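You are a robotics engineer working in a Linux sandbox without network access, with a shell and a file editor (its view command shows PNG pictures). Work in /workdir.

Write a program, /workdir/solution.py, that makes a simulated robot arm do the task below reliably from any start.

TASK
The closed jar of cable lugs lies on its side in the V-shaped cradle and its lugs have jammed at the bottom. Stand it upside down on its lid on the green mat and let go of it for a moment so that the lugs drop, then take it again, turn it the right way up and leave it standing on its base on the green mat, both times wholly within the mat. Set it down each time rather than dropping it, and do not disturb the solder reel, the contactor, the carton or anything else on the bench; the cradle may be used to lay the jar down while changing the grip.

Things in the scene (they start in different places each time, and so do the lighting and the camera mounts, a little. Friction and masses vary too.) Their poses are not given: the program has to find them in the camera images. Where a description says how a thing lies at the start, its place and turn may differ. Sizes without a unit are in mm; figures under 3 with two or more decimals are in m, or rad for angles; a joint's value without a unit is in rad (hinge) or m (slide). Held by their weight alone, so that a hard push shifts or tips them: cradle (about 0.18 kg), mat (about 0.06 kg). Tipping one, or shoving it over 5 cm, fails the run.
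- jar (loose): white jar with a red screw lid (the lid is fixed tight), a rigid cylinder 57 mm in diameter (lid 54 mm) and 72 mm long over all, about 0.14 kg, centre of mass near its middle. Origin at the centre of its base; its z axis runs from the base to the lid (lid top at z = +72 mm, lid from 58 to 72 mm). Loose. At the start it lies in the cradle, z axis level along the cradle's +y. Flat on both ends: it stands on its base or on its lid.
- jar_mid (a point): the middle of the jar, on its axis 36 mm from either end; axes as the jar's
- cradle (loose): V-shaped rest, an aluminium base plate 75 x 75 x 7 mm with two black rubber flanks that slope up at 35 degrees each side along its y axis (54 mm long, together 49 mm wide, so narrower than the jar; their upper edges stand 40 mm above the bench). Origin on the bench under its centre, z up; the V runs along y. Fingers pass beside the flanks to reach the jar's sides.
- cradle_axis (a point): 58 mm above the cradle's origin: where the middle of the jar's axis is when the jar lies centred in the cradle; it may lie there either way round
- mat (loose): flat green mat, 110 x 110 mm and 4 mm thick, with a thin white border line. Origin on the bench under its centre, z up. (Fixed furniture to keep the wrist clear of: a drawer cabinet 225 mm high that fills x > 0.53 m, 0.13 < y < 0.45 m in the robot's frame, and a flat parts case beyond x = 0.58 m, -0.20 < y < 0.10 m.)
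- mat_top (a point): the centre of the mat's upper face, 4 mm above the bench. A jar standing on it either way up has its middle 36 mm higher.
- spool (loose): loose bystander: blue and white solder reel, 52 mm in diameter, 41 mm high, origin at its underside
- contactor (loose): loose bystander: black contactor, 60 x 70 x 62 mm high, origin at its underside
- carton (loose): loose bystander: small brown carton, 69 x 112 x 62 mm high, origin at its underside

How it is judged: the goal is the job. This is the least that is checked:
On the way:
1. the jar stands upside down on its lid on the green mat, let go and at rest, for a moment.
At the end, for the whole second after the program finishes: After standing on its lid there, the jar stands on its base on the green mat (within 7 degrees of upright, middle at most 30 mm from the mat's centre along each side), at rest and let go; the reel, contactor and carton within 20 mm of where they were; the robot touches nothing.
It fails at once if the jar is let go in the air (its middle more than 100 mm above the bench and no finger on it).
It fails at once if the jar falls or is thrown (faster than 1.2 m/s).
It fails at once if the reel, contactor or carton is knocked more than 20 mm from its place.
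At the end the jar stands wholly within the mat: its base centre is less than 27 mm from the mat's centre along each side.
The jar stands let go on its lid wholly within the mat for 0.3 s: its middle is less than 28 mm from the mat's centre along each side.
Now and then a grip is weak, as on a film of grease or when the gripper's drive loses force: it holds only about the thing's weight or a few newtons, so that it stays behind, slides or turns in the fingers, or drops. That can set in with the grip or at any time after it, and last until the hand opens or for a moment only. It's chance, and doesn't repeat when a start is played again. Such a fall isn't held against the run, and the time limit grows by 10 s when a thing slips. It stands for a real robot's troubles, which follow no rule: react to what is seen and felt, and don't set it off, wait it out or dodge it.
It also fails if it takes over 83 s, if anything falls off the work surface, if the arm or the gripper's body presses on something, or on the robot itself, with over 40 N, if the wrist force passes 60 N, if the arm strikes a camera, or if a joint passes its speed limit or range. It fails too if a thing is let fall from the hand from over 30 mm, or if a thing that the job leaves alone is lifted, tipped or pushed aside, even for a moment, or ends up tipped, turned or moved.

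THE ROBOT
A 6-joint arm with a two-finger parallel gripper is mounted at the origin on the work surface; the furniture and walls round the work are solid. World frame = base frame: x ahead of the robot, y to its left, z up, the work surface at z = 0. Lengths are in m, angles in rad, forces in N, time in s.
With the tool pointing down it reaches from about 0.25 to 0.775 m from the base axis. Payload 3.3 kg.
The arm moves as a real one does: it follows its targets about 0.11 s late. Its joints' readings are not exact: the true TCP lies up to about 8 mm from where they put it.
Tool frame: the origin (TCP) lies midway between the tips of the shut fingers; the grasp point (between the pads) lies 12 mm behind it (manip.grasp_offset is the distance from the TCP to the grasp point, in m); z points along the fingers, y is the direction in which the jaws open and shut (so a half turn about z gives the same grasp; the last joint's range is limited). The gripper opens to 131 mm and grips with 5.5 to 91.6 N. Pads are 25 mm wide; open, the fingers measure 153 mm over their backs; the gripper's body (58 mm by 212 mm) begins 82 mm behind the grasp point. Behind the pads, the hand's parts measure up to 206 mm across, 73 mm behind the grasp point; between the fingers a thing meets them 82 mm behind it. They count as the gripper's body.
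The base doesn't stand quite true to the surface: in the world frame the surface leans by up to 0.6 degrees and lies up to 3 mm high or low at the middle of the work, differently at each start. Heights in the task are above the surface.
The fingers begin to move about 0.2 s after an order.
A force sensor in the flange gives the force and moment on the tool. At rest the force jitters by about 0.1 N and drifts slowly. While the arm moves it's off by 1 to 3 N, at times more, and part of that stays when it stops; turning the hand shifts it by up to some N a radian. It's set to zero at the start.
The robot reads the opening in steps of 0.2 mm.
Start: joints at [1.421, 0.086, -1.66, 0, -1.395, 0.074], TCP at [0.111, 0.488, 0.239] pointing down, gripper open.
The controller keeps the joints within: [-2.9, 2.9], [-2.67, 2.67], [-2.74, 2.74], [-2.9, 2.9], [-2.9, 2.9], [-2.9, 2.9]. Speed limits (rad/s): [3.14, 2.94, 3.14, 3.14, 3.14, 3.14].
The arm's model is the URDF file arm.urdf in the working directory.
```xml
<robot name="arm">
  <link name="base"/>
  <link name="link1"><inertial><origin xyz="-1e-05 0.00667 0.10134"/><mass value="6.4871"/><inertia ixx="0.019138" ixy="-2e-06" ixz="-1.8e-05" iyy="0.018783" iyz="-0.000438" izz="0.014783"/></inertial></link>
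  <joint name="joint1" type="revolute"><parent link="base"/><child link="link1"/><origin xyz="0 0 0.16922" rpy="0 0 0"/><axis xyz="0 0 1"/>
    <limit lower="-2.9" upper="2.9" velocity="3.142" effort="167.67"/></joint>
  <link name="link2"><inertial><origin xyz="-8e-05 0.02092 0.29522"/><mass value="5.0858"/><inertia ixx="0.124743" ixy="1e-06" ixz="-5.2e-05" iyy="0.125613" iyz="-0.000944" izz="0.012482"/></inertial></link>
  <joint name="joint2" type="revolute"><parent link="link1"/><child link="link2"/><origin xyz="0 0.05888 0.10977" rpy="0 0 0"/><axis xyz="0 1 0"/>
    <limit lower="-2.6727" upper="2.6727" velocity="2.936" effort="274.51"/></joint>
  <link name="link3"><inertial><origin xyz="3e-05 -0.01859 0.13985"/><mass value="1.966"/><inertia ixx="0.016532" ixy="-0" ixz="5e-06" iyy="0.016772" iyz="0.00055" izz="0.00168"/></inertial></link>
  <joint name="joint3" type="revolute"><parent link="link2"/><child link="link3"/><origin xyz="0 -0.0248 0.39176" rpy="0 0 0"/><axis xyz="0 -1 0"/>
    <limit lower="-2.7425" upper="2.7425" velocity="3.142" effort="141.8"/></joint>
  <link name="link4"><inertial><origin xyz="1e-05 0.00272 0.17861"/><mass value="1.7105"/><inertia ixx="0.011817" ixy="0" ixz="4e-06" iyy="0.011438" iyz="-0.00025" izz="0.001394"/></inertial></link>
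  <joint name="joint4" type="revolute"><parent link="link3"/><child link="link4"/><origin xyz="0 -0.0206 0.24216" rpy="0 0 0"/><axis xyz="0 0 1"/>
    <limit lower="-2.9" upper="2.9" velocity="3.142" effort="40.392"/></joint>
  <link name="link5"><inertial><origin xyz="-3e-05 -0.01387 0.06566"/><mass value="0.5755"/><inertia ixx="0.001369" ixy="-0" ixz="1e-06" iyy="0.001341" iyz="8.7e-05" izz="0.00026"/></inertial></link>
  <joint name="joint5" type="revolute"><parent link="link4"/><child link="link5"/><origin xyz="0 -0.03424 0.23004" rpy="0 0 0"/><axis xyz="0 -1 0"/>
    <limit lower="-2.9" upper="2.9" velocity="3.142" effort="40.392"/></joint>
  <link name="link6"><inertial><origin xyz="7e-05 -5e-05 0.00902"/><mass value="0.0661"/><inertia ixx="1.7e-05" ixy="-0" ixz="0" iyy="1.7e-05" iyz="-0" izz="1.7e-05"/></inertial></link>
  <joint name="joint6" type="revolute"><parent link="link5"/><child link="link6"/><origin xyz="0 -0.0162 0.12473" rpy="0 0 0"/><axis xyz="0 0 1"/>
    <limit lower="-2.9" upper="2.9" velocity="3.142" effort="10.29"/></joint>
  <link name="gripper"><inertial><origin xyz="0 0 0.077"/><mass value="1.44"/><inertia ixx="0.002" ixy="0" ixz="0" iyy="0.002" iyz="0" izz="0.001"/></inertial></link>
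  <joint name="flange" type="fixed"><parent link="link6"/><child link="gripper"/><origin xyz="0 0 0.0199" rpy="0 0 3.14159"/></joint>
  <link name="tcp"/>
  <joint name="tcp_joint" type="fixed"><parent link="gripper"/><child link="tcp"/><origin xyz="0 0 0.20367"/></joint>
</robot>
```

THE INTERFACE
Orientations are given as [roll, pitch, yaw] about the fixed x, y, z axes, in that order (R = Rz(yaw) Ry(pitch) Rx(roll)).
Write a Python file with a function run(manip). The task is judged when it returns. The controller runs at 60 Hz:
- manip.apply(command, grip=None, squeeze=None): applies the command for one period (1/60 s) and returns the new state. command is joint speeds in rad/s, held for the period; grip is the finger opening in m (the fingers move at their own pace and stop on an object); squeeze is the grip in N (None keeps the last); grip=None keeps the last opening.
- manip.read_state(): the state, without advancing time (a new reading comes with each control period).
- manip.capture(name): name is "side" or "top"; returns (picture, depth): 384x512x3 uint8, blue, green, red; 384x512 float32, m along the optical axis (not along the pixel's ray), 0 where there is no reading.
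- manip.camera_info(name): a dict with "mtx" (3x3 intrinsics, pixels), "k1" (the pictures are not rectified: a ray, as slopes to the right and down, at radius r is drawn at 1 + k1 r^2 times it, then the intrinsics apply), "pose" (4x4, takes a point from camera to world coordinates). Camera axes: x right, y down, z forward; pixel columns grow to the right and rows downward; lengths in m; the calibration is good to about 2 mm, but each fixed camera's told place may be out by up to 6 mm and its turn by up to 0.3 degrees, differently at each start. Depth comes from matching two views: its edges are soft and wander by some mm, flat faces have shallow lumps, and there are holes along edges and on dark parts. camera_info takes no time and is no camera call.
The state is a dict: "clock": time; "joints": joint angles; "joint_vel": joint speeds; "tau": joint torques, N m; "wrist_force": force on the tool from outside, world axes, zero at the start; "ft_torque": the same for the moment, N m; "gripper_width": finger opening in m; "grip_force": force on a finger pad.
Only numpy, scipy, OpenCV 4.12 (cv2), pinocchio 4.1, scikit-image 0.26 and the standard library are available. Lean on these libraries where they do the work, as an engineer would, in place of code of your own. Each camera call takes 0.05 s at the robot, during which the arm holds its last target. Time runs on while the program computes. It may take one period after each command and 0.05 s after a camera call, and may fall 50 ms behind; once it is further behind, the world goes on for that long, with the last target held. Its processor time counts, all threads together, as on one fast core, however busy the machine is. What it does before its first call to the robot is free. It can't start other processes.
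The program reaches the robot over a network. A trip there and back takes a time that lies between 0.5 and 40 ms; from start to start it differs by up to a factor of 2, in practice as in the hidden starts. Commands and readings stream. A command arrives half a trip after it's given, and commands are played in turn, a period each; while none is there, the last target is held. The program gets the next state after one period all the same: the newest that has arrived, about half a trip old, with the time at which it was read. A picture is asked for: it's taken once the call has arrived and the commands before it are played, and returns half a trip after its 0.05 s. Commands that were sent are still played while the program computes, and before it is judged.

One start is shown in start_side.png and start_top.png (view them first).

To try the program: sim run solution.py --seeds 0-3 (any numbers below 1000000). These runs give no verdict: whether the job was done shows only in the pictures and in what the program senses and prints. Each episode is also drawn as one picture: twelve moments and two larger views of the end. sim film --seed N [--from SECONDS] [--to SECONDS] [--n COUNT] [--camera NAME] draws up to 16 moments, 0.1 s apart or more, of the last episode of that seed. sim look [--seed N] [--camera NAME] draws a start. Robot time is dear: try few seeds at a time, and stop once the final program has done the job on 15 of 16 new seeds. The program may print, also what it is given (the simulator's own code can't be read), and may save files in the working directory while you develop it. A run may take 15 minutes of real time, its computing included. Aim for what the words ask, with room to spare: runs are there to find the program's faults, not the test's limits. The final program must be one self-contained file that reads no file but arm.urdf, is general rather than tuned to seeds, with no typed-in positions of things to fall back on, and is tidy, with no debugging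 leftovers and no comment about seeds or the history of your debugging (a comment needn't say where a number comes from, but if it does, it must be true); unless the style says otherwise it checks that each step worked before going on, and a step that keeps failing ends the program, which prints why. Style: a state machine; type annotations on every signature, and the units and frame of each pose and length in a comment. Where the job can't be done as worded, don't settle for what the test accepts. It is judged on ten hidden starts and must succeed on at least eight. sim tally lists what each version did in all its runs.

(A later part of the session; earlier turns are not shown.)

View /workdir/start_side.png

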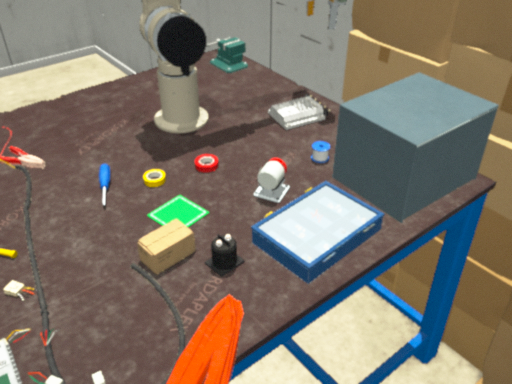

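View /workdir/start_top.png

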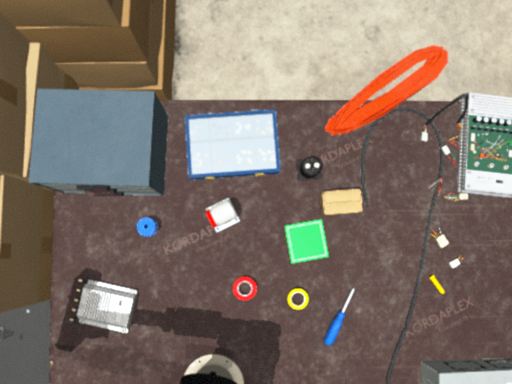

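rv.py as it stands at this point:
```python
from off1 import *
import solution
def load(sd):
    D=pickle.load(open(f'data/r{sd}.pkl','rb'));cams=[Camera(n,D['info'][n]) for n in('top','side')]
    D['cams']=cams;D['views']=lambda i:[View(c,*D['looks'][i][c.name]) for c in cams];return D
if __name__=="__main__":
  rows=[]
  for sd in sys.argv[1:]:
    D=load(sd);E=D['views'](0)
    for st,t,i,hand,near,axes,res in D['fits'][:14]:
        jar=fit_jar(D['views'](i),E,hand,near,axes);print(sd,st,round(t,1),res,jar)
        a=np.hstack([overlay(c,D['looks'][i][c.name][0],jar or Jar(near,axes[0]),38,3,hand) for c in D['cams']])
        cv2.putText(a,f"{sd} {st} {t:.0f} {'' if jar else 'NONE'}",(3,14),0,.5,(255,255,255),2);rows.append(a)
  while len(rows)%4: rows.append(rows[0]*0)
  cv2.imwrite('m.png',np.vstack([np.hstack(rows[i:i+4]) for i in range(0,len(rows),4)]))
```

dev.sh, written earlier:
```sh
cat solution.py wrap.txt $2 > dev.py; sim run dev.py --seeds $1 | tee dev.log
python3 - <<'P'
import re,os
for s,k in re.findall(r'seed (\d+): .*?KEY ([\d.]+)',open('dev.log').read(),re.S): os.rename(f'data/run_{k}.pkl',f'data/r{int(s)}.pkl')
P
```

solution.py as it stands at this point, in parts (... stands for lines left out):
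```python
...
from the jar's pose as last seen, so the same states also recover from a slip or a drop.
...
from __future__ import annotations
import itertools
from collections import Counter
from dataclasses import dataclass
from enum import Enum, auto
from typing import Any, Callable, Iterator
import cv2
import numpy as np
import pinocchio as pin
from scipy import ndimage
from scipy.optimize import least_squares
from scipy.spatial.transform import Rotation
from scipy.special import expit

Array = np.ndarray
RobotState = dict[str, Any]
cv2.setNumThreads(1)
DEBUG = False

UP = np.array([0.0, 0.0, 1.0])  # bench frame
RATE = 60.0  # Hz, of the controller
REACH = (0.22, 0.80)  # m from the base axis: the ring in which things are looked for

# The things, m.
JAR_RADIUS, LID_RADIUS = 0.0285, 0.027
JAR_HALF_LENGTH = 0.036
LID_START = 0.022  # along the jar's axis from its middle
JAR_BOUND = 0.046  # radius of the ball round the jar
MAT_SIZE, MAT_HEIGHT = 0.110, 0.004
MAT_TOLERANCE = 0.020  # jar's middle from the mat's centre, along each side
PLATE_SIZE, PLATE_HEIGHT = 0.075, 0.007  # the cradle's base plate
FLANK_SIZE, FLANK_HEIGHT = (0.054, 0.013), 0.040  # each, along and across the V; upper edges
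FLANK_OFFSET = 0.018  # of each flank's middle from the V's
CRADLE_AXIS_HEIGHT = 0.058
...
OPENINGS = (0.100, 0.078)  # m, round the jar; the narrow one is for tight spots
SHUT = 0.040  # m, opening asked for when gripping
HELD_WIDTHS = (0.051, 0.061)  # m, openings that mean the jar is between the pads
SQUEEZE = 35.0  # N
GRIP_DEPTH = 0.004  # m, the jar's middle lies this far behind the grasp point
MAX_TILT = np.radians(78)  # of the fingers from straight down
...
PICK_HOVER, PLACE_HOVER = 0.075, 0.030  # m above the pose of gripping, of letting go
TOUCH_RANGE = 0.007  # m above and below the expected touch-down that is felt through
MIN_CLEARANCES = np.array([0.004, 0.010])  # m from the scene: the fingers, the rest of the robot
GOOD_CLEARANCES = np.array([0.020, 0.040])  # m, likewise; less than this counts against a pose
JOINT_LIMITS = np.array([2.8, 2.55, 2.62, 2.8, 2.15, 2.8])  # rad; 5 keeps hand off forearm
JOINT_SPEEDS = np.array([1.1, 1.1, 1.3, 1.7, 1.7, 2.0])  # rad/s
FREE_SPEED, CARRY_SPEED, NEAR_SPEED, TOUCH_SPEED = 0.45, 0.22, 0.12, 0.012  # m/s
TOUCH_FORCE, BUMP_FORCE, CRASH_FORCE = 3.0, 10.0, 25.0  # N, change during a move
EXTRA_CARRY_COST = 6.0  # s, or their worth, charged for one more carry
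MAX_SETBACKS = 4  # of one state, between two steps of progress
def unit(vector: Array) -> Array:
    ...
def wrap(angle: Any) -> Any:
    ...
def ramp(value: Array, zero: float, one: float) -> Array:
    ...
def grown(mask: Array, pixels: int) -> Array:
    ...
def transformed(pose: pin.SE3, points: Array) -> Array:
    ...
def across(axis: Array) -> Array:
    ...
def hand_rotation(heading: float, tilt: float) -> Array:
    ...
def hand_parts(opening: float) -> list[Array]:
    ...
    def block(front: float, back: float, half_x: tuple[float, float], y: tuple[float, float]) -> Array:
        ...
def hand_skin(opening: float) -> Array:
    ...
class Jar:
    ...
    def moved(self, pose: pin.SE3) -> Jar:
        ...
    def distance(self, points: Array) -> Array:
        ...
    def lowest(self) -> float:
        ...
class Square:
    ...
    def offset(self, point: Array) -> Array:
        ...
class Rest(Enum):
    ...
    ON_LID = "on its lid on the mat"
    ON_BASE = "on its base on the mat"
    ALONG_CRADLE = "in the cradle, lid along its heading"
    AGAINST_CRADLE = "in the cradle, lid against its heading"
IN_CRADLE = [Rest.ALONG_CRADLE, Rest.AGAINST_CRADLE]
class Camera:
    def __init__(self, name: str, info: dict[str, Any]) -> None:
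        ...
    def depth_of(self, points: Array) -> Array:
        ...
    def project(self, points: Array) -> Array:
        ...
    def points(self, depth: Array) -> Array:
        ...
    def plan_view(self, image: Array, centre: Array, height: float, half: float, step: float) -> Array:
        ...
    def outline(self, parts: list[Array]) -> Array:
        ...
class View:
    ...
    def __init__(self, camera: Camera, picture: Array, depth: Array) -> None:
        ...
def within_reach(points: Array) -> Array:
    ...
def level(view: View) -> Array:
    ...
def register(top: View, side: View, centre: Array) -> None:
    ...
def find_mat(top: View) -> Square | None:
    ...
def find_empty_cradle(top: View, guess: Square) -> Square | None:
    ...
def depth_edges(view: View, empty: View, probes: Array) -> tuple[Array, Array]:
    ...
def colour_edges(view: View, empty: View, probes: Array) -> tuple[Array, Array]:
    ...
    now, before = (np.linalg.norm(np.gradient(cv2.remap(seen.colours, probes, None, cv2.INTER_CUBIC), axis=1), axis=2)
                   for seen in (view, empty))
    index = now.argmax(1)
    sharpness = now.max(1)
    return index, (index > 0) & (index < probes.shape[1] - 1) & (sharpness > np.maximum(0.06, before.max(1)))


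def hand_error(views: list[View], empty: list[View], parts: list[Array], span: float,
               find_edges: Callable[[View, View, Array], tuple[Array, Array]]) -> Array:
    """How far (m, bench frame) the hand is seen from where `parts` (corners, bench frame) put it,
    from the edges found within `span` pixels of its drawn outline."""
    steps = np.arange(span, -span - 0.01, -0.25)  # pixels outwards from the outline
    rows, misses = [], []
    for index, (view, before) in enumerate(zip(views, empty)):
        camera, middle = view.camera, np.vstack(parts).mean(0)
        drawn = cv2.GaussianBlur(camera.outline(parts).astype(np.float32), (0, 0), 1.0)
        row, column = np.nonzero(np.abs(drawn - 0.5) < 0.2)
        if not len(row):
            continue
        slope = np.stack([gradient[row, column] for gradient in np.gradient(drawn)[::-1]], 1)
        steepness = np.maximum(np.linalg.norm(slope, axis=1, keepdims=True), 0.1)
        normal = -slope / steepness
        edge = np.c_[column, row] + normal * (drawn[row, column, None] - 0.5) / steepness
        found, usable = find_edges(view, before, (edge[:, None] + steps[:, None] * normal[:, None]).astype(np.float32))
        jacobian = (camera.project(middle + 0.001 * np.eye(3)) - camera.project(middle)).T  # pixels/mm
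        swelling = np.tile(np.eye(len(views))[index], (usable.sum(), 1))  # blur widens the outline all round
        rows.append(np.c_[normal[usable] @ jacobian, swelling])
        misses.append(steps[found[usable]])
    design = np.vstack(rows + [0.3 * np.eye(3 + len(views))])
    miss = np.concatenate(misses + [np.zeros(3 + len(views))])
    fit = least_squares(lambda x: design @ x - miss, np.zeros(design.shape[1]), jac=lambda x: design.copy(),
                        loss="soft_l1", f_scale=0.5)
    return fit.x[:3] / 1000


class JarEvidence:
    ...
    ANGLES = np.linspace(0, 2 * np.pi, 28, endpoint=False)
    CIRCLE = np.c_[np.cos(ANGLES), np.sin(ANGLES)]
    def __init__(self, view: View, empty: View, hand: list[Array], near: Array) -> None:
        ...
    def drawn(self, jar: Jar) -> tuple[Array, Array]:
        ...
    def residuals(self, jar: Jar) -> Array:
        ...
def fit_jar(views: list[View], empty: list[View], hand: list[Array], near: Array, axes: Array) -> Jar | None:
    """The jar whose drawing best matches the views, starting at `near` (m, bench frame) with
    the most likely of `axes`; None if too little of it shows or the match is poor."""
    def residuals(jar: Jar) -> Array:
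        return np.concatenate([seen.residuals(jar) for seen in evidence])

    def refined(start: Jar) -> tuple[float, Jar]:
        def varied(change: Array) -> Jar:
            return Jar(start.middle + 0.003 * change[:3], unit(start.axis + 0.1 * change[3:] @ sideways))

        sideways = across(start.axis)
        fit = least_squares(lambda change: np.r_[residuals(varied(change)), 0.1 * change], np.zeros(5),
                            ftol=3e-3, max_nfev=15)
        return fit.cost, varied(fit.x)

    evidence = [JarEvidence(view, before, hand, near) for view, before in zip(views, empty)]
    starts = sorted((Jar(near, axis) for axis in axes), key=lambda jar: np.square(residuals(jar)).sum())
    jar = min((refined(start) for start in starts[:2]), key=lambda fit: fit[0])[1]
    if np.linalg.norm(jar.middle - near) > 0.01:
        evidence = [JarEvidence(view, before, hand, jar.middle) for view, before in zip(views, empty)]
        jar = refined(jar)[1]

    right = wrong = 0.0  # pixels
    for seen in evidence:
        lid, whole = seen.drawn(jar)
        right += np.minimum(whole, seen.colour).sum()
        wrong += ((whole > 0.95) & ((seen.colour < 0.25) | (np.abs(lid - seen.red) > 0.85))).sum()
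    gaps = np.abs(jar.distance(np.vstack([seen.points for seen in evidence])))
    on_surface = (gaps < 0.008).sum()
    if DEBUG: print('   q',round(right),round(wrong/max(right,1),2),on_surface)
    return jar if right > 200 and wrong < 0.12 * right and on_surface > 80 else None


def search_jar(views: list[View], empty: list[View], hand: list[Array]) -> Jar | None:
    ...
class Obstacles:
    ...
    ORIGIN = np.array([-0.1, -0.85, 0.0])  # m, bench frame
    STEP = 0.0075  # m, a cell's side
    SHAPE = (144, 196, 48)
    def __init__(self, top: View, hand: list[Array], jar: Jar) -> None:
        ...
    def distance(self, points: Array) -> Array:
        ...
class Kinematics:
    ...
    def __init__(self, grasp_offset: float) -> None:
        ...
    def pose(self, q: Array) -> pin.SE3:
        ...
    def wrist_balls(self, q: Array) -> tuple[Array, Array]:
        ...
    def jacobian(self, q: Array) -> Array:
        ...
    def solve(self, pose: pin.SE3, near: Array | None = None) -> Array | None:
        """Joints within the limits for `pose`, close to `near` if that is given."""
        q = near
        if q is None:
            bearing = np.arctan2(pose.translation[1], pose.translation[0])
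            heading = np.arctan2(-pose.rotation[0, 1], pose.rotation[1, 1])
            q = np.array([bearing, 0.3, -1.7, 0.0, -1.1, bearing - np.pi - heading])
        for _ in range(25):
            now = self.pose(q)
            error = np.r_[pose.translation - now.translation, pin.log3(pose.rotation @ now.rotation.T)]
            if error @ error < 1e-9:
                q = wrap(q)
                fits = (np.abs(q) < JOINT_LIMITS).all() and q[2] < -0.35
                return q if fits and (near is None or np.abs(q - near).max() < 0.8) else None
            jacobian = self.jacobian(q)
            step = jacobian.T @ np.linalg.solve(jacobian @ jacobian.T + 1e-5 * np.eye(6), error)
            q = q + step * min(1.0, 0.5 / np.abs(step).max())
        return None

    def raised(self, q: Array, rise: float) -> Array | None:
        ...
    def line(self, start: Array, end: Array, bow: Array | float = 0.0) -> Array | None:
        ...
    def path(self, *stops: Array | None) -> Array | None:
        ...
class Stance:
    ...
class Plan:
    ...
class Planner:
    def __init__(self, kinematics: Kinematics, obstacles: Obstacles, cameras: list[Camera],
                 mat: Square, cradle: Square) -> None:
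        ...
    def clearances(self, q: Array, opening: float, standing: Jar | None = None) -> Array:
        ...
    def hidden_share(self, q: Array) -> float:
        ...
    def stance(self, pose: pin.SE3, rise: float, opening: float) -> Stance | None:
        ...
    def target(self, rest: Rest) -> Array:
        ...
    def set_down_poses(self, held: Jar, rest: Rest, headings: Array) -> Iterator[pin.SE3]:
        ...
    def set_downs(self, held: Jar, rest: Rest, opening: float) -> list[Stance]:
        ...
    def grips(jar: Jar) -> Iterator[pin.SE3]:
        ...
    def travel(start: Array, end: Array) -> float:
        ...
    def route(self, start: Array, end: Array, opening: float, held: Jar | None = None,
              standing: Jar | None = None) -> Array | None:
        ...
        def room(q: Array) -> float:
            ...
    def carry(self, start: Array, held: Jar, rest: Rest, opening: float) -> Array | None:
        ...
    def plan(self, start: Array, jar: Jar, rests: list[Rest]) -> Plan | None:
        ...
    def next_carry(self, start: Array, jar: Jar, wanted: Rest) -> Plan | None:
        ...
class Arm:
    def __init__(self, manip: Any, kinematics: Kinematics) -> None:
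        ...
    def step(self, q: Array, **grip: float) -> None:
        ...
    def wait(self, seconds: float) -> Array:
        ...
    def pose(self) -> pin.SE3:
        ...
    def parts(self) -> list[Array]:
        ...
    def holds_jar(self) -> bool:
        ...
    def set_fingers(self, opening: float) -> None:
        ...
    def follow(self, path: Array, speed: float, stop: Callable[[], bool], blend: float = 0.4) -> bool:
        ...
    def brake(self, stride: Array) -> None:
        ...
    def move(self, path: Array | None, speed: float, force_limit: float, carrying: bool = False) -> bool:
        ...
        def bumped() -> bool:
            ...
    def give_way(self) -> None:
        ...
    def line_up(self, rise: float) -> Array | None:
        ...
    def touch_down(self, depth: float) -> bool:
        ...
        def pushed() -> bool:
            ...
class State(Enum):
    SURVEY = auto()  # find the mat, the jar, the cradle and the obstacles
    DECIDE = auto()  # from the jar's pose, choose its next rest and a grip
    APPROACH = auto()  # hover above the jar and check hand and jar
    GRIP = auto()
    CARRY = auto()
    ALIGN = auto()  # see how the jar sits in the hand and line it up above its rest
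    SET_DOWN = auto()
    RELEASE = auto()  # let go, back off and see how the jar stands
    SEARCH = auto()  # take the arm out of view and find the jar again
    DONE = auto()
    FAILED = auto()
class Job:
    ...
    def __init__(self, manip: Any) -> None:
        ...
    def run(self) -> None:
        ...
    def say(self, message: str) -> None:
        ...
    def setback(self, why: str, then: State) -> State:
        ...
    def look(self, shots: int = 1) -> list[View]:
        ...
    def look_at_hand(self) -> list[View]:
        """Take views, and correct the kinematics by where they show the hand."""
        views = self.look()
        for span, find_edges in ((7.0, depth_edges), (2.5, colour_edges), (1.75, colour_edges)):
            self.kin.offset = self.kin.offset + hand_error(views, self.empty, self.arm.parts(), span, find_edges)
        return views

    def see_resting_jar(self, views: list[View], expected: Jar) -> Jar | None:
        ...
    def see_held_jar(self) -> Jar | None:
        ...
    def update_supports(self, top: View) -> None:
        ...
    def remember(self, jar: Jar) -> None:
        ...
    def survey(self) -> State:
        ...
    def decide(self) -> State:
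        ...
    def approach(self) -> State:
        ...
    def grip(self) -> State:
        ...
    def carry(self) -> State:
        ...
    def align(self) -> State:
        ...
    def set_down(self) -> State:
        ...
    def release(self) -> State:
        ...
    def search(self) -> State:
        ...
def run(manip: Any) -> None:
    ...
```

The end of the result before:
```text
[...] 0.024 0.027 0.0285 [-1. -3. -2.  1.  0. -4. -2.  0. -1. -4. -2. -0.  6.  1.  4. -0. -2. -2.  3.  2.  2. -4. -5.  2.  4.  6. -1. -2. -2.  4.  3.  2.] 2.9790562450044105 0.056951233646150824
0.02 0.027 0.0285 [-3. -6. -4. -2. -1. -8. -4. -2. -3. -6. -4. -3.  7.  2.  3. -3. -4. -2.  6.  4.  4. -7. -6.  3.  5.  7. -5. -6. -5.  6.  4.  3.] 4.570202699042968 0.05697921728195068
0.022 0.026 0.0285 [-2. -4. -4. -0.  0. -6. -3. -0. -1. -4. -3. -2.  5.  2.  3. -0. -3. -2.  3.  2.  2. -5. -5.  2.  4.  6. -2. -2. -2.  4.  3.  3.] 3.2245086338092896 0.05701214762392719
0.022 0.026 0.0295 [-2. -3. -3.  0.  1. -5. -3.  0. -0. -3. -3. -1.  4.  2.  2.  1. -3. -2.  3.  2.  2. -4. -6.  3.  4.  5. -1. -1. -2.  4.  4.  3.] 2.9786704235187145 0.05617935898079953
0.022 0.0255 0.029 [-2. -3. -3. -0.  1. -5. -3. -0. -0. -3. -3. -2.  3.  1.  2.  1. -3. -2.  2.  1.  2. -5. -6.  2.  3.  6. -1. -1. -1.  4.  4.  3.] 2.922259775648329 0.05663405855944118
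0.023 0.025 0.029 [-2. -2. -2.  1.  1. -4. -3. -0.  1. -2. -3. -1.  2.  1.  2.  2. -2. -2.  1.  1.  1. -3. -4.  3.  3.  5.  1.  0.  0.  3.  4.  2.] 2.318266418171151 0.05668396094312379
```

```bash
cd /workdir; python3 - <<'E'
exec(open('ed.py').read())
rep("wrong < 0.12 * right","wrong < 0.1 * right")
rep("JAR_RADIUS, LID_RADIUS = 0.0285, 0.027\nJAR_HALF_LENGTH = 0.036\nLID_START = 0.022  # along the jar's axis from its middle",
"JAR_RADIUS, JAR_HALF_LENGTH = 0.0285, 0.036\nLID_RADIUS, LID_START = 0.0255, 0.024  # as the red shows in the pictures; start from the jar's middle")
rep("    if DEBUG: print('   q',round(right),round(wrong/max(right,1),2),on_surface)\n","")
rep("\nDEBUG = False","")
save()
E
bash dev.sh 8,14,15,2,5,12 || true
```

```text
seed 8: ran (54.27 s, 2.64 s of it while the program computed)
  peaks (forces smoothed over 0.04 s; joint_speed as a share of its limit): {'wrist_N': 12.72, 'joint_speed': 0.64}
  printed:
      1.0 s  DECIDE: taking the jar at [0.472 0.033 0.058] to set it on its lid on the mat
          grip off [-1.064 -6.623 -1.293] w 0.0566 f 34.9 tilt 45 cradle [471.518  33.491] 120 mat [ 529.132 -434.375]
          held [ 1.443  0.611 -0.538] turn 9.0 was [-0.007  0.    -3.924] off [-4.6   -6.181  0.965]
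     12.3 s  DECIDE: the jar stands on its lid, 3 mm from the mat's centre
     13.0 s  DECIDE: taking the jar at [ 0.533 -0.432  0.04 ] to set it in the cradle, lid along its heading
          grip off [-5.351 -6.422  1.351] w 0.0566 f 35.0 tilt 45 cradle [470.268  35.991] 118 mat [ 529.132 -434.375]
          held [ 0.096 -4.597 -6.905] turn 5.1 was [-0.218 -0.    -3.995] off [-4.604 -6.645 -2.372]
     23.3 s  DECIDE: taking the jar at [0.472 0.031 0.057] to set it in the cradle, lid against its heading
          grip off [-0.086 -6.122  1.554] w 0.0564 f 35.0 tilt 0 cradle [470.268  35.991] 118 mat [ 529.233 -434.415]
          held [-1.281 -0.127 -0.567] turn 1.9 was [-0.124  0.    -3.943] off [ 0.892 -5.95   3.528]
     33.2 s  DECIDE: taking the jar at [0.469 0.036 0.055] to set it on its base on the mat
          grip off [-0.197 -7.785 -3.495] w 0.0568 f 34.7 tilt 45 cradle [470.268  35.991] 118 mat [ 529.191 -434.336]
     36.8 s  CARRY: the jar slipped out of the fingers
     41.1 s  DECIDE: taking the jar at [0.468 0.034 0.058] to set it on its base on the mat
          grip off [-1.871 -7.587  5.97 ] w 0.0563 f 35.0 tilt 45 cradle [470.268  35.991] 118 mat [ 529.219 -434.435]
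          held [-7.593  0.784 -9.779] turn 3.5 was [-0.241  0.    -3.783] off [-4.291 -6.753  1.264]
     52.9 s  DECIDE: the jar stands on its base, 3 mm from the mat's centre
     52.9 s  DONE: the job is done
    KEY 0.37872
seed 14: ran (34.37 s, 1.27 s of it while the program computed)
  peaks (forces smoothed over 0.04 s; joint_speed as a share of its limit): {'wrist_N': 10.86, 'joint_speed': 0.63}
  printed:
      0.9 s  DECIDE: taking the jar at [ 0.582 -0.254  0.056] to set it on its lid on the mat
          grip off [-0.87   0.644 -0.588] w 0.0566 f 34.8 tilt 35 cradle [ 582.184 -253.964] 158 mat [441.838 -30.666]
          held [-0.944 -1.243 -3.194] turn 0.3 was [-0.122  0.    -3.842] off [-2.472  0.283  2.01 ]
     11.8 s  DECIDE: the jar stands on its lid, 2 mm from the mat's centre
     12.4 s  DECIDE: taking the jar at [ 0.444 -0.031  0.041] to set it in the cradle, lid against its heading
          grip off [0.155 3.084 1.666] w 0.0566 f 35.0 tilt 35 cradle [ 580.934 -253.964] 158 mat [441.456 -30.297]
          held [-0.037  0.335  0.43 ] turn 1.4 was [ 0.014 -0.    -4.022] off [-2.136  2.34   0.659]
     22.6 s  DECIDE: taking the jar at [ 0.581 -0.254  0.056] to set it on its base on the mat
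          grip off [-1.46   1.121 -0.59 ] w 0.0566 f 34.9 tilt 35 cradle [ 580.934 -253.964] 158 mat [441.391 -30.726]
          held [-0.739 -2.284 -3.403] turn 0.7 was [-0.098 -0.    -3.729] off [-2.124  0.265  2.397]
     33.0 s  DECIDE: the jar stands on its base, 2 mm from the mat's centre
     33.0 s  DONE: the job is done
    KEY 0.368448
seed 15: ran (45.17 s, 2.16 s of it while the program computed)
  peaks (forces smoothed over 0.04 s; joint_speed as a share of its limit): {'wrist_N': 13.21, 'joint_speed': 0.64}
  printed:
      1.0 s  DECIDE: taking the jar at [0.464 0.071 0.058] to set it on its lid on the mat
          grip off [ 1.411 -3.503  7.77 ] w 0.0568 f 34.3 tilt 45 cradle [464.314  71.159] 91 mat [ 504.446 -388.726]
          held [-5.497  4.86  -5.61 ] turn 0.4 was [-0.04   0.    -4.026] off [-1.414 -0.04   7.59 ]
     12.6 s  DECIDE: the jar stands on its lid, 4 mm from the mat's centre
     13.3 s  DECIDE: taking the jar at [ 0.508 -0.39   0.04 ] to set it in the cradle, lid along its heading
          grip off [-1.37   0.842  6.911] w 0.0564 f 35.0 tilt 45 cradle [463.064  69.909] 87 mat [ 504.446 -388.726]
          held [-0.179 -0.156 -4.582] turn 3.9 was [ 0.013  0.    -4.03 ] off [ 0.421 -0.66   4.053]
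     23.5 s  DECIDE: taking the jar at [0.463 0.07  0.058] to set it in the cradle, lid against its heading
          grip off [0.798 1.358 2.877] w 0.0575 f 34.1 tilt 0 cradle [463.064  69.909] 87 mat [ 504.31  -388.836]
          held [-1.269 -1.003 -4.817] turn 2.9 was [ 0.006  0.    -3.946] off [1.308 1.172 1.178]
     33.2 s  DECIDE: taking the jar at [0.463 0.071 0.058] to set it on its base on the mat
          grip off [ 0.295 -2.869  6.267] w 0.0564 f 34.9 tilt 45 cradle [463.064  69.909] 87 mat [ 504.47  -388.818]
          held [ 1.546 -5.569 -8.494] turn 1.0 was [ 0.048 -0.    -4.059] off [-0.957 -0.656  7.025]
     43.8 s  DECIDE: the jar stands on its base, 4 mm from the mat's centre
     43.8 s  DONE: the job is done
    KEY 0.376076
seed 2: ran (32.88 s, 1.75 s of it while the program computed)
  peaks (forces smoothed over 0.04 s; joint_speed as a share of its limit): {'wrist_N': 9.34, 'joint_speed': 0.54}
  printed:
      0.9 s  DECIDE: taking the jar at [0.5   0.006 0.057] to set it on its lid on the mat
          grip off [ 5.868 -3.423  0.608] w 0.0566 f 34.8 tilt 45 cradle [499.61   5.62] 116 mat [ 460.29 -298.77]
          held [ 1.032 -3.515 -4.985] turn 2.2 was [ 0.11  -0.    -3.929] off [ 5.93  -1.325  3.464]
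     11.8 s  DECIDE: the jar stands on its lid, 4 mm from the mat's centre
     12.5 s  DECIDE: taking the jar at [ 0.464 -0.301  0.042] to set it in the cradle, lid along its heading
          grip off [ 5.389 -1.169  3.865] w 0.0566 f 34.9 tilt 45 cradle [499.61   5.62] 116 mat [ 460.29 -298.77]
          held [ 3.146  3.795 -6.727] turn 2.6 was [ 0.003 -0.    -3.932] off [ 2.51  -2.317 -1.877]
     21.9 s  DECIDE: taking the jar at [0.5   0.004 0.057] to set it on its base on the mat
          grip off [ 6.493 -0.399  1.358] w 0.0566 f 34.7 tilt 15 cradle [499.61   5.62] 116 mat [ 460.206 -299.02 ]
          held [ 4.216 -2.751 -7.126] turn 1.3 was [ 0.045 -0.    -3.974] off [ 2.886 -2.383  0.635]
     31.5 s  DECIDE: the jar stands on its base, 2 mm from the mat's centre
     31.5 s  DONE: the job is done
    KEY 0.38222
seed 5: ran (11.52 s, 1.53 s of it while the program computed)
  peaks (forces smoothed over 0.04 s; joint_speed as a share of its limit): {'wrist_N': 4.16, 'joint_speed': 0.41}
  printed:
      1.2 s  DECIDE: taking the jar at [ 0.482 -0.455  0.058] to set it on its lid on the mat
          grip off [-6.054 -4.152  7.965] w 0.0580 f 32.9 tilt 35 cradle [ 481.93  -455.089] 93 mat [ 478.574 -100.229]
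          held none
      9.5 s  ALIGN: the jar is not to be seen in the hand
          held none
      9.7 s  ALIGN: the jar is not to be seen in the hand
          held none
      9.9 s  ALIGN: the jar is not to be seen in the hand
          held none
     10.0 s  ALIGN: the jar is not to be seen in the hand
          held none
     10.2 s  ALIGN: giving up, this step keeps failing: the jar is not to be seen in the hand
     10.2 s  FAILED: the job is not done
    KEY 0.375277
seed 12: ran (33.52 s, 1.75 s of it while the program computed)
  peaks (forces smoothed over 0.04 s; joint_speed as a share of its limit): {'wrist_N': 8.4, 'joint_speed': 0.64}
  printed:
      1.2 s  DECIDE: taking the jar at [ 0.392 -0.279  0.057] to set it on its lid on the mat
          grip off [-1.019 -2.177 -3.259] w 0.0566 f 34.8 tilt 45 cradle [ 392.257 -278.983] 109 mat [ 513.341 -126.197]
          held [-0.065 -1.743 -5.865] turn 4.8 was [-0.151  0.    -3.886] off [ 0.747 -0.095 -1.522]
     12.4 s  DECIDE: the jar stands on its lid, 3 mm from the mat's centre
     13.2 s  DECIDE: taking the jar at [ 0.517 -0.127  0.041] to set it in the cradle, lid along its heading
          grip off [ 1.345 -0.593 -0.91 ] w 0.0566 f 35.0 tilt 45 cradle [ 392.257 -278.983] 109 mat [ 513.882 -126.417]
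          held [-3.61  -2.029 -3.384] turn 2.4 was [-0.788 -0.    -3.737] off [-1.914 -1.944 -3.477]
     22.2 s  DECIDE: taking the jar at [ 0.392 -0.279  0.058] to set it on its base on the mat
          grip off [-0.005  1.144 -1.532] w 0.0566 f 34.8 tilt 35 cradle [ 392.257 -278.983] 109 mat [ 513.196 -126.154]
          held [-1.247  4.885 -3.578] turn 0.6 was [ 0.206  0.    -4.209] off [-0.756 -0.351 -3.497]
     32.2 s  DECIDE: the jar stands on its base, 5 mm from the mat's centre
     32.2 s  DONE: the job is done
    KEY 0.370414
seed 2 drawn, picture: /workdir/pics/film_31_2.png
seed 5 drawn, picture: /workdir/pics/film_31_5.png
seed 8 drawn, picture: /workdir/pics/film_31_8.png
seed 12 drawn, picture: /workdir/pics/film_31_12.png
seed 14 drawn, picture: /workdir/pics/film_31_14.png
seed 15 drawn, picture: /workdir/pics/film_31_15.png
6 run
```

```bash
cd /workdir; python3 rv.py 5 15 8 >/dev/null; cat > lg.py <<'E'
from rv import *
D=load(sys.argv[1]);k=Kinematics(.0115)
for n,(s,q,st) in enumerate(D['log']):
    if float(sys.argv[2])<st['clock']<float(sys.argv[3]) and n%int(sys.argv[4])==0: print(s,round(st['clock'],2),k.pose(st['joints']).translation,st['wrist_force'],st['ft_torque'],round(st['gripper_width'],4),round(st['grip_force'],1))
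E
python3 lg.py 8 35 37.2 4;  python3 lg.py 5 5.3 7 4; sim film --seed 5 --from 4 --to 11 --n 8
```

View /workdir/m.png

```text
GRIP 35.02 [0.469 0.046 0.074] [ 3.565 -0.791 -4.066] [-0.786 -0.479  0.049] 0.1 0.0
GRIP 35.09 [0.468 0.046 0.066] [ 3.157 -0.697 -4.055] [-0.801 -0.486  0.052] 0.1 0.0
GRIP 35.16 [0.468 0.046 0.061] [ 2.908 -0.51  -4.903] [-0.828 -0.495  0.049] 0.1 0.0
GRIP 35.23 [0.468 0.046 0.057] [ 3.239 -0.447 -4.164] [-0.824 -0.484  0.047] 0.1 0.0
GRIP 35.29 [0.468 0.046 0.056] [ 3.386 -0.591 -3.868] [-0.808 -0.472  0.058] 0.1 0.0
GRIP 35.36 [0.468 0.046 0.056] [ 2.96  -0.68  -3.767] [-0.78  -0.46   0.046] 0.1 0.0
GRIP 35.42 [0.468 0.046 0.056] [ 3.047 -1.025 -3.113] [-0.768 -0.47   0.046] 0.1 0.0
GRIP 35.49 [0.468 0.046 0.056] [ 3.098 -0.739 -3.476] [-0.781 -0.465  0.04 ] 0.1 0.0
GRIP 35.56 [0.468 0.046 0.056] [ 3.291 -0.887 -3.468] [-0.776 -0.465  0.048] 0.1 0.0
GRIP 35.62 [0.468 0.046 0.056] [ 3.062 -0.681 -3.549] [-0.779 -0.472  0.05 ] 0.1 0.0
GRIP 35.69 [0.468 0.046 0.056] [ 2.896 -0.843 -3.542] [-0.778 -0.469  0.059] 0.0991 0.0
GRIP 35.76 [0.468 0.046 0.056] [ 3.358 -0.764 -3.245] [-0.79  -0.458  0.039] 0.0889 0.0
GRIP 35.83 [0.468 0.046 0.056] [ 3.685 -0.695 -3.154] [-0.783 -0.467  0.055] 0.0746 0.0
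GRIP 35.89 [0.468 0.046 0.056] [ 3.414 -0.599 -3.34 ] [-0.778 -0.462  0.047] 0.0593 0.0
GRIP 35.96 [0.468 0.046 0.056] [ 3.159 -1.447 -2.571] [-0.788 -0.44   0.101] 0.0568 34.7
GRIP 36.02 [0.468 0.046 0.056] [ 3.055 -1.39  -2.818] [-0.791 -0.444  0.106] 0.0568 34.7
GRIP 36.09 [0.468 0.046 0.056] [ 3.033 -1.337 -2.9  ] [-0.811 -0.447  0.098] 0.0568 34.7
CARRY 36.16 [0.468 0.046 0.056] [ 3.848  0.095 -3.169] [-0.782 -0.436 -0.07 ] 0.0564 35.4
CARRY 36.23 [0.468 0.046 0.056] [ 2.818 -0.619 -4.472] [-0.894 -0.457  0.102] 0.0568 9.2
CARRY 36.29 [0.468 0.046 0.056] [ 2.404 -0.702 -4.713] [-0.927 -0.465  0.108] 0.0568 8.3
CARRY 36.36 [0.469 0.046 0.057] [ 3.761 -0.447 -6.191] [-0.972 -0.559  0.044] 0.0568 8.3
CARRY 36.42 [0.468 0.047 0.063] [ 3.304 -0.501 -6.29 ] [-0.889 -0.599 -0.002] 0.0568 8.3
CARRY 36.49 [0.467 0.047 0.074] [ 3.81   0.077 -4.141] [-0.567 -0.533 -0.068] 0.0556 7.9
CARRY 36.56 [0.466 0.047 0.087] [ 3.607  0.597 -2.899] [-0.546 -0.501 -0.055] 0.0467 0.4
CARRY 36.62 [0.468 0.044 0.098] [ 2.953 -0.772 -2.039] [-0.66  -0.422  0.033] 0.0417 0.0
CARRY 36.69 [0.469 0.04  0.105] [ 2.924 -1.632 -2.773] [-0.739 -0.407  0.062] 0.0405 0.0
CARRY 36.76 [0.469 0.038 0.106] [ 3.064 -0.951 -2.868] [-0.77  -0.423  0.049] 0.0402 0.0
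SEARCH 36.83 [0.469 0.038 0.107] [ 2.321 -0.633 -4.156] [-0.799 -0.442  0.051] 0.04 0.0
SEARCH 36.89 [0.469 0.037 0.107] [ 2.428 -0.39  -3.709] [-0.775 -0.43   0.035] 0.04 0.0
SEARCH 36.96 [0.47  0.037 0.107] [ 2.887 -0.709 -3.007] [-0.772 -0.435  0.037] 0.04 0.0
SEARCH 37.02 [0.47  0.037 0.107] [ 2.943 -0.485 -3.372] [-0.777 -0.438  0.042] 0.0408 0.0
SEARCH 37.09 [0.47  0.036 0.107] [ 2.476 -0.778 -3.57 ] [-0.779 -0.435  0.037] 0.0511 0.0
SEARCH 37.16 [0.47  0.036 0.107] [ 2.643 -0.543 -3.584] [-0.794 -0.441  0.052] 0.0654 0.0
GRIP 5.33 [ 0.487 -0.45   0.101] [ 0.441 -3.44   0.36 ] [-0.974 -0.031  0.123] 0.1 0.0
GRIP 5.39 [ 0.488 -0.449  0.093] [ 0.267 -2.912 -0.457] [-0.955 -0.031  0.119] 0.1 0.0
GRIP 5.46 [ 0.488 -0.449  0.084] [-0.033 -3.187 -0.167] [-0.997 -0.023  0.131] 0.1 0.0
GRIP 5.53 [ 0.488 -0.449  0.076] [-0.083 -3.573  0.312] [-0.976  0.003  0.132] 0.1 0.0
GRIP 5.59 [ 0.488 -0.449  0.068] [ 0.346 -3.672  0.247] [-0.998 -0.03   0.141] 0.1 0.0
GRIP 5.66 [ 0.488 -0.449  0.061] [-0.533 -3.907 -0.187] [-0.993 -0.015  0.131] 0.1 0.0
GRIP 5.72 [ 0.488 -0.449  0.054] [ 0.077 -2.904  0.009] [-0.989 -0.009  0.125] 0.1 0.0
GRIP 5.79 [ 0.488 -0.449  0.049] [-0.335 -3.998 -0.172] [-1.03   0.     0.148] 0.1 0.0
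GRIP 5.86 [ 0.488 -0.448  0.047] [-0.315 -3.795  0.501] [-0.992 -0.022  0.131] 0.1 0.0
GRIP 5.92 [ 0.488 -0.449  0.047] [-0.126 -3.729  0.807] [-0.953 -0.016  0.122] 0.1 0.0
GRIP 5.99 [ 0.488 -0.449  0.047] [-0.077 -3.507  0.721] [-0.95  -0.021  0.122] 0.1 0.0
GRIP 6.06 [ 0.488 -0.449  0.047] [-0.029 -3.398  0.48 ] [-0.948 -0.018  0.124] 0.1 0.0
GRIP 6.12 [ 0.488 -0.449  0.047] [-0.059 -3.561  0.627] [-0.944 -0.026  0.121] 0.1 0.0
GRIP 6.19 [ 0.488 -0.449  0.047] [-0.19 -3.65  0.71] [-0.953 -0.007  0.122] 0.1 0.0
GRIP 6.26 [ 0.488 -0.449  0.047] [ 0.076 -3.62   0.614] [-0.954 -0.032  0.134] 0.1 0.0
GRIP 6.33 [ 0.488 -0.449  0.047] [-0.231 -3.289  0.636] [-0.951 -0.009  0.109] 0.0949 0.0
GRIP 6.39 [ 0.488 -0.449  0.047] [-0.234 -3.513  0.717] [-0.953 -0.016  0.118] 0.082 0.0
GRIP 6.46 [ 0.488 -0.449  0.047] [ 0.174 -3.281  0.48 ] [-0.945 -0.02   0.117] 0.067 0.0
GRIP 6.53 [ 0.488 -0.449  0.047] [-0.651 -2.8    2.061] [-0.718 -0.004  0.122] 0.0581 33.0
GRIP 6.59 [ 0.488 -0.449  0.047] [-0.458 -3.384  2.701] [-0.749  0.002  0.129] 0.058 32.9
GRIP 6.66 [ 0.488 -0.449  0.047] [-0.257 -3.534  2.419] [-0.717 -0.016  0.123] 0.058 32.9
CARRY 6.72 [ 0.488 -0.449  0.047] [-0.612 -3.563  2.395] [-0.734 -0.01   0.117] 0.058 32.9
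CARRY 6.79 [ 0.488 -0.449  0.047] [-0.312 -3.46   2.194] [-0.735 -0.007  0.126] 0.058 32.9
CARRY 6.86 [ 0.488 -0.449  0.047] [-0.503 -3.524  2.657] [-0.724 -0.009  0.125] 0.058 32.9
CARRY 6.92 [ 0.488 -0.449  0.047] [-0.632 -2.878 -1.031] [-1.005  0.049  0.184] 0.0581 33.1
CARRY 6.99 [ 0.488 -0.449  0.049] [ 0.256 -3.584 -4.353] [-1.364 -0.092  0.1  ] 0.058 33.2
picture: /workdir/pics/part_0_5.png
```

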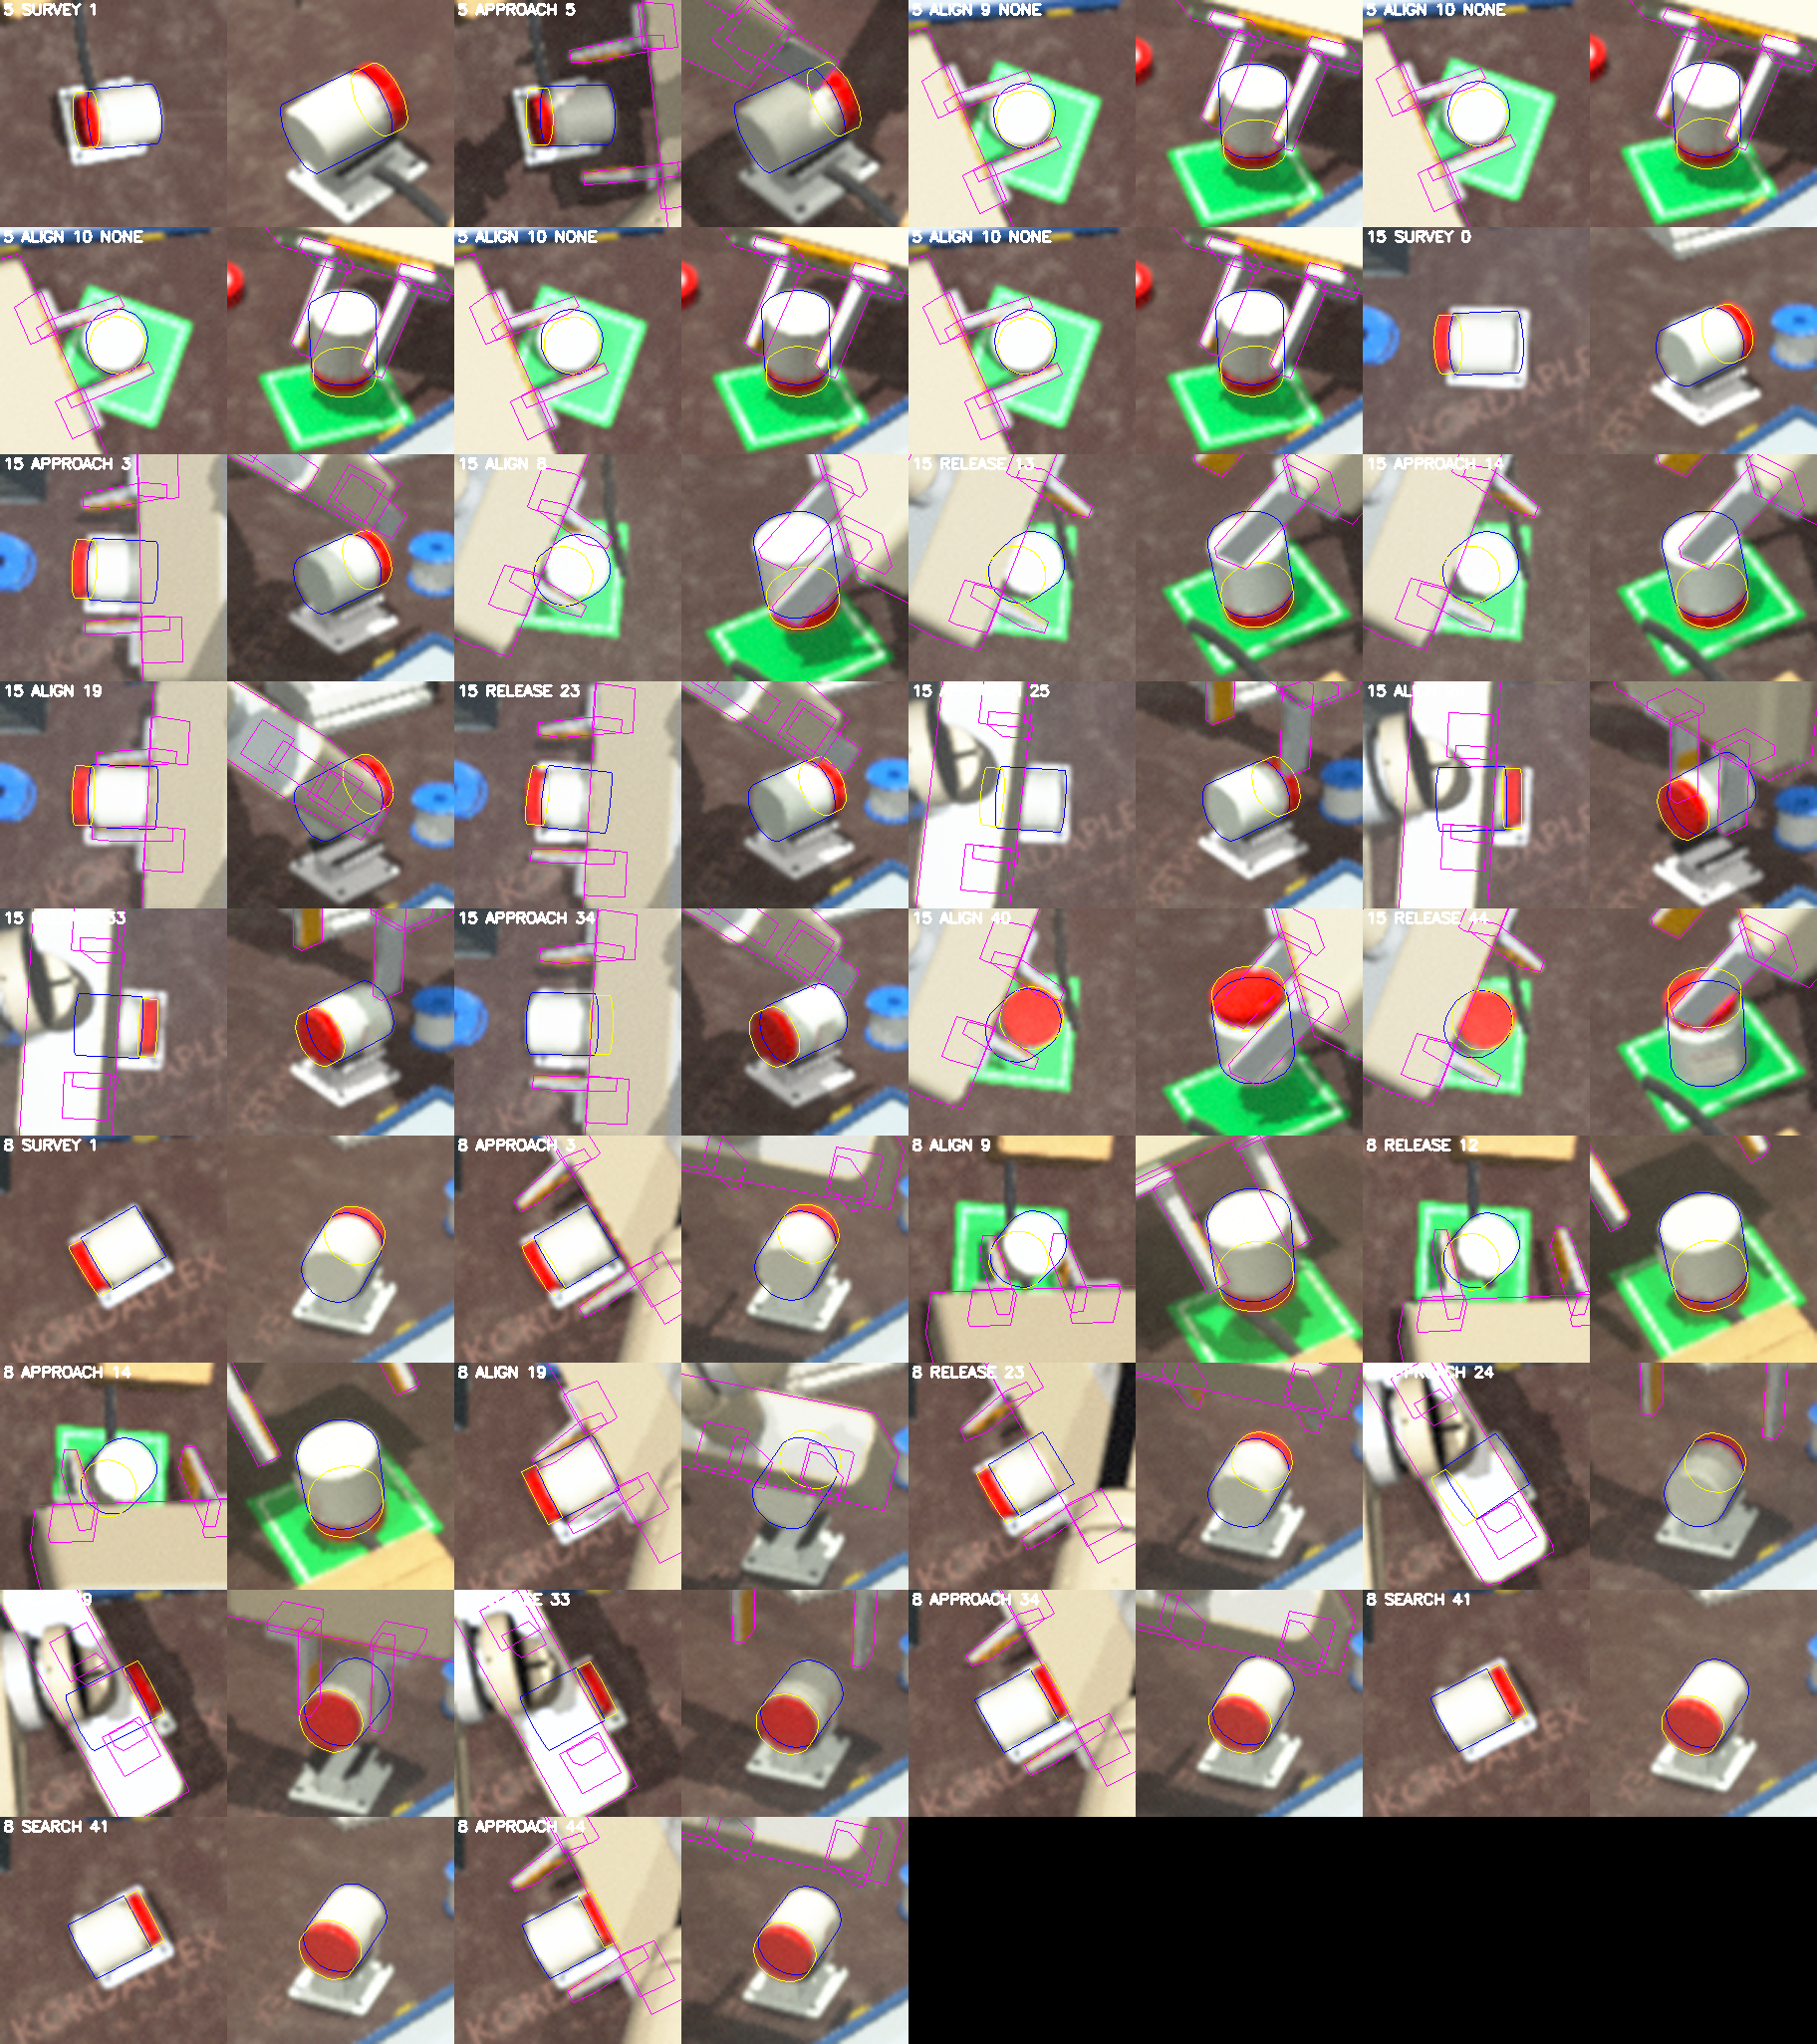

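```bash
cd /workdir; cat > t7.py <<'E'
from rv import *
import inspect
D=load(5);im=D['looks'][D['fits'][2][2]]['side'][0];u,v=D['cams'][1].project(D['fits'][2][4]).astype(int);print(im[v+5,u-16:u+16:2].tolist(),np.median(im[128:320:4,96:352:4].min(2)))
K=Kinematics(.0115);cases=[]
for sd in(0,1,2,8,12,14,15):
  D=load(sd);E=D['views'](0);cl=np.array([s['clock'] for _,_,s in D['log']])
  for st,t,i,hand,near,axes,res in D['fits']:
    if st not in('ALIGN','APPROACH') or not res: continue
    s=D['log'][np.searchsorted(cl,t)-1][2];T=K.pose(s['joints']);cases.append((sd,st,D['views'](i),E,T,s['gripper_width'],res[0]))
src=inspect.getsource(hand_error)
def ev(name,src,passes,show=False):
    ns=dict(vars(solution));exec(src,ns);he=ns['hand_error'];e=[];dd=[];last=None
    for sd,st,V,E,T,w,jar in cases:
        if sd!=last: off=np.zeros(3);last=sd;offs=[];dd.append(offs)
        for span,f in passes: off=off+he(V,E,[transformed(T,p)+off for p in hand_parts(w)],span,f)
        offs.append(off)
        if st=='ALIGN': e.append((jar-T.translation-off)@T.rotation[:,1]*1000)
    print(name,'rms y %.2f'%np.sqrt(np.mean(np.square(e))),'spread',1000*np.mean([np.std(o,0) for o in dd],0),np.round(e).astype(int))
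P=((7.0, depth_edges), (2.5, colour_edges), (1.75, colour_edges))
ev('base',src,P)
ev('prior',src.replace('0.3 * np.eye','1.2 * np.eye'),P)
ev('3col',src,((7.0, depth_edges),(3.5, colour_edges), (2.5, colour_edges), (1.75, colour_edges)))
for r in(.09,.13,.17):
  s2=src.replace("        jacobian =",f"        usable &= np.linalg.norm(edge-camera.project((parts[1][:4].mean(0)+parts[3][:4].mean(0))/2),axis=1)<{r}*camera.matrix[0,0]/camera.depth_of(middle)\n        jacobian =")
  ev(f'near{r}',s2,P);ev(f'near{r}+prior',s2.replace('0.3 * np.eye','1.0 * np.eye'),P)
E
python3 t7.py
```

```text
[[74, 82, 103], [72, 78, 100], [76, 87, 100], [104, 119, 133], [140, 153, 152], [139, 152, 149], [132, 144, 144], [125, 141, 139], [123, 133, 135], [115, 125, 126], [106, 116, 122], [119, 127, 129], [132, 171, 195], [245, 251, 252], [167, 171, 168], [99, 103, 100]] 83.0
base rms y 2.64 spread [1.331 1.345 1.533] [ 3 -1 -1 -1  1 -2 -3  4 -3  1 -4  0  1 -2 -2  5 -1  0 -2  5  0 -1 -5]
prior rms y 2.60 spread [1.359 1.274 1.362] [ 3 -1 -1 -1  1 -2 -3  3 -3  1 -5  0  1 -2 -2  5 -1  0 -2  5  0 -1 -5]
3col rms y 2.60 spread [1.36  1.385 1.698] [ 3 -1 -1 -1  1 -2 -3  4 -3  0 -4  0  0 -2 -2  4 -1  0 -2  5  0 -1 -5]
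near0.09 rms y 3.95 spread [2.389 1.968 3.101] [ 3 -2 -2 -1 -2 -2 -5  4 -3 -1 -6  1  0 -4  0  6 -2  1 -3  8 -1 -5 -9]
near0.09+prior rms y 3.97 spread [2.212 1.678 2.475] [ 3 -2 -2 -1 -2 -2 -5  4 -3  0 -6  1 -1 -4  0  7 -2  0 -3  8 -1 -6 -9]
near0.13 rms y 3.32 spread [1.717 2.01  2.457] [ 3  1 -1 -1 -2 -2 -4  5 -3  0 -5  0  0 -4 -1  6 -2  1 -3  6  0 -2 -8]
near0.13+prior rms y 3.36 spread [1.601 1.798 2.078] [ 3  1 -2 -1 -2 -2 -4  5 -3  0 -6  0  0 -3  0  6 -2  1 -3  6  0 -2 -8]
near0.17 rms y 3.11 spread [1.545 1.554 2.233] [ 3  0 -1 -1  1 -2 -3  5 -3  1 -7  0  1 -2 -2  5 -2  1 -2  5 -1 -1 -7]
near0.17+prior rms y 3.07 spread [1.518 1.506 2.073] [ 3  0 -1 -1  1 -2 -3  5 -3  1 -7  0  1 -2 -2  5 -2  1 -2  5 -1 -2 -7]
```

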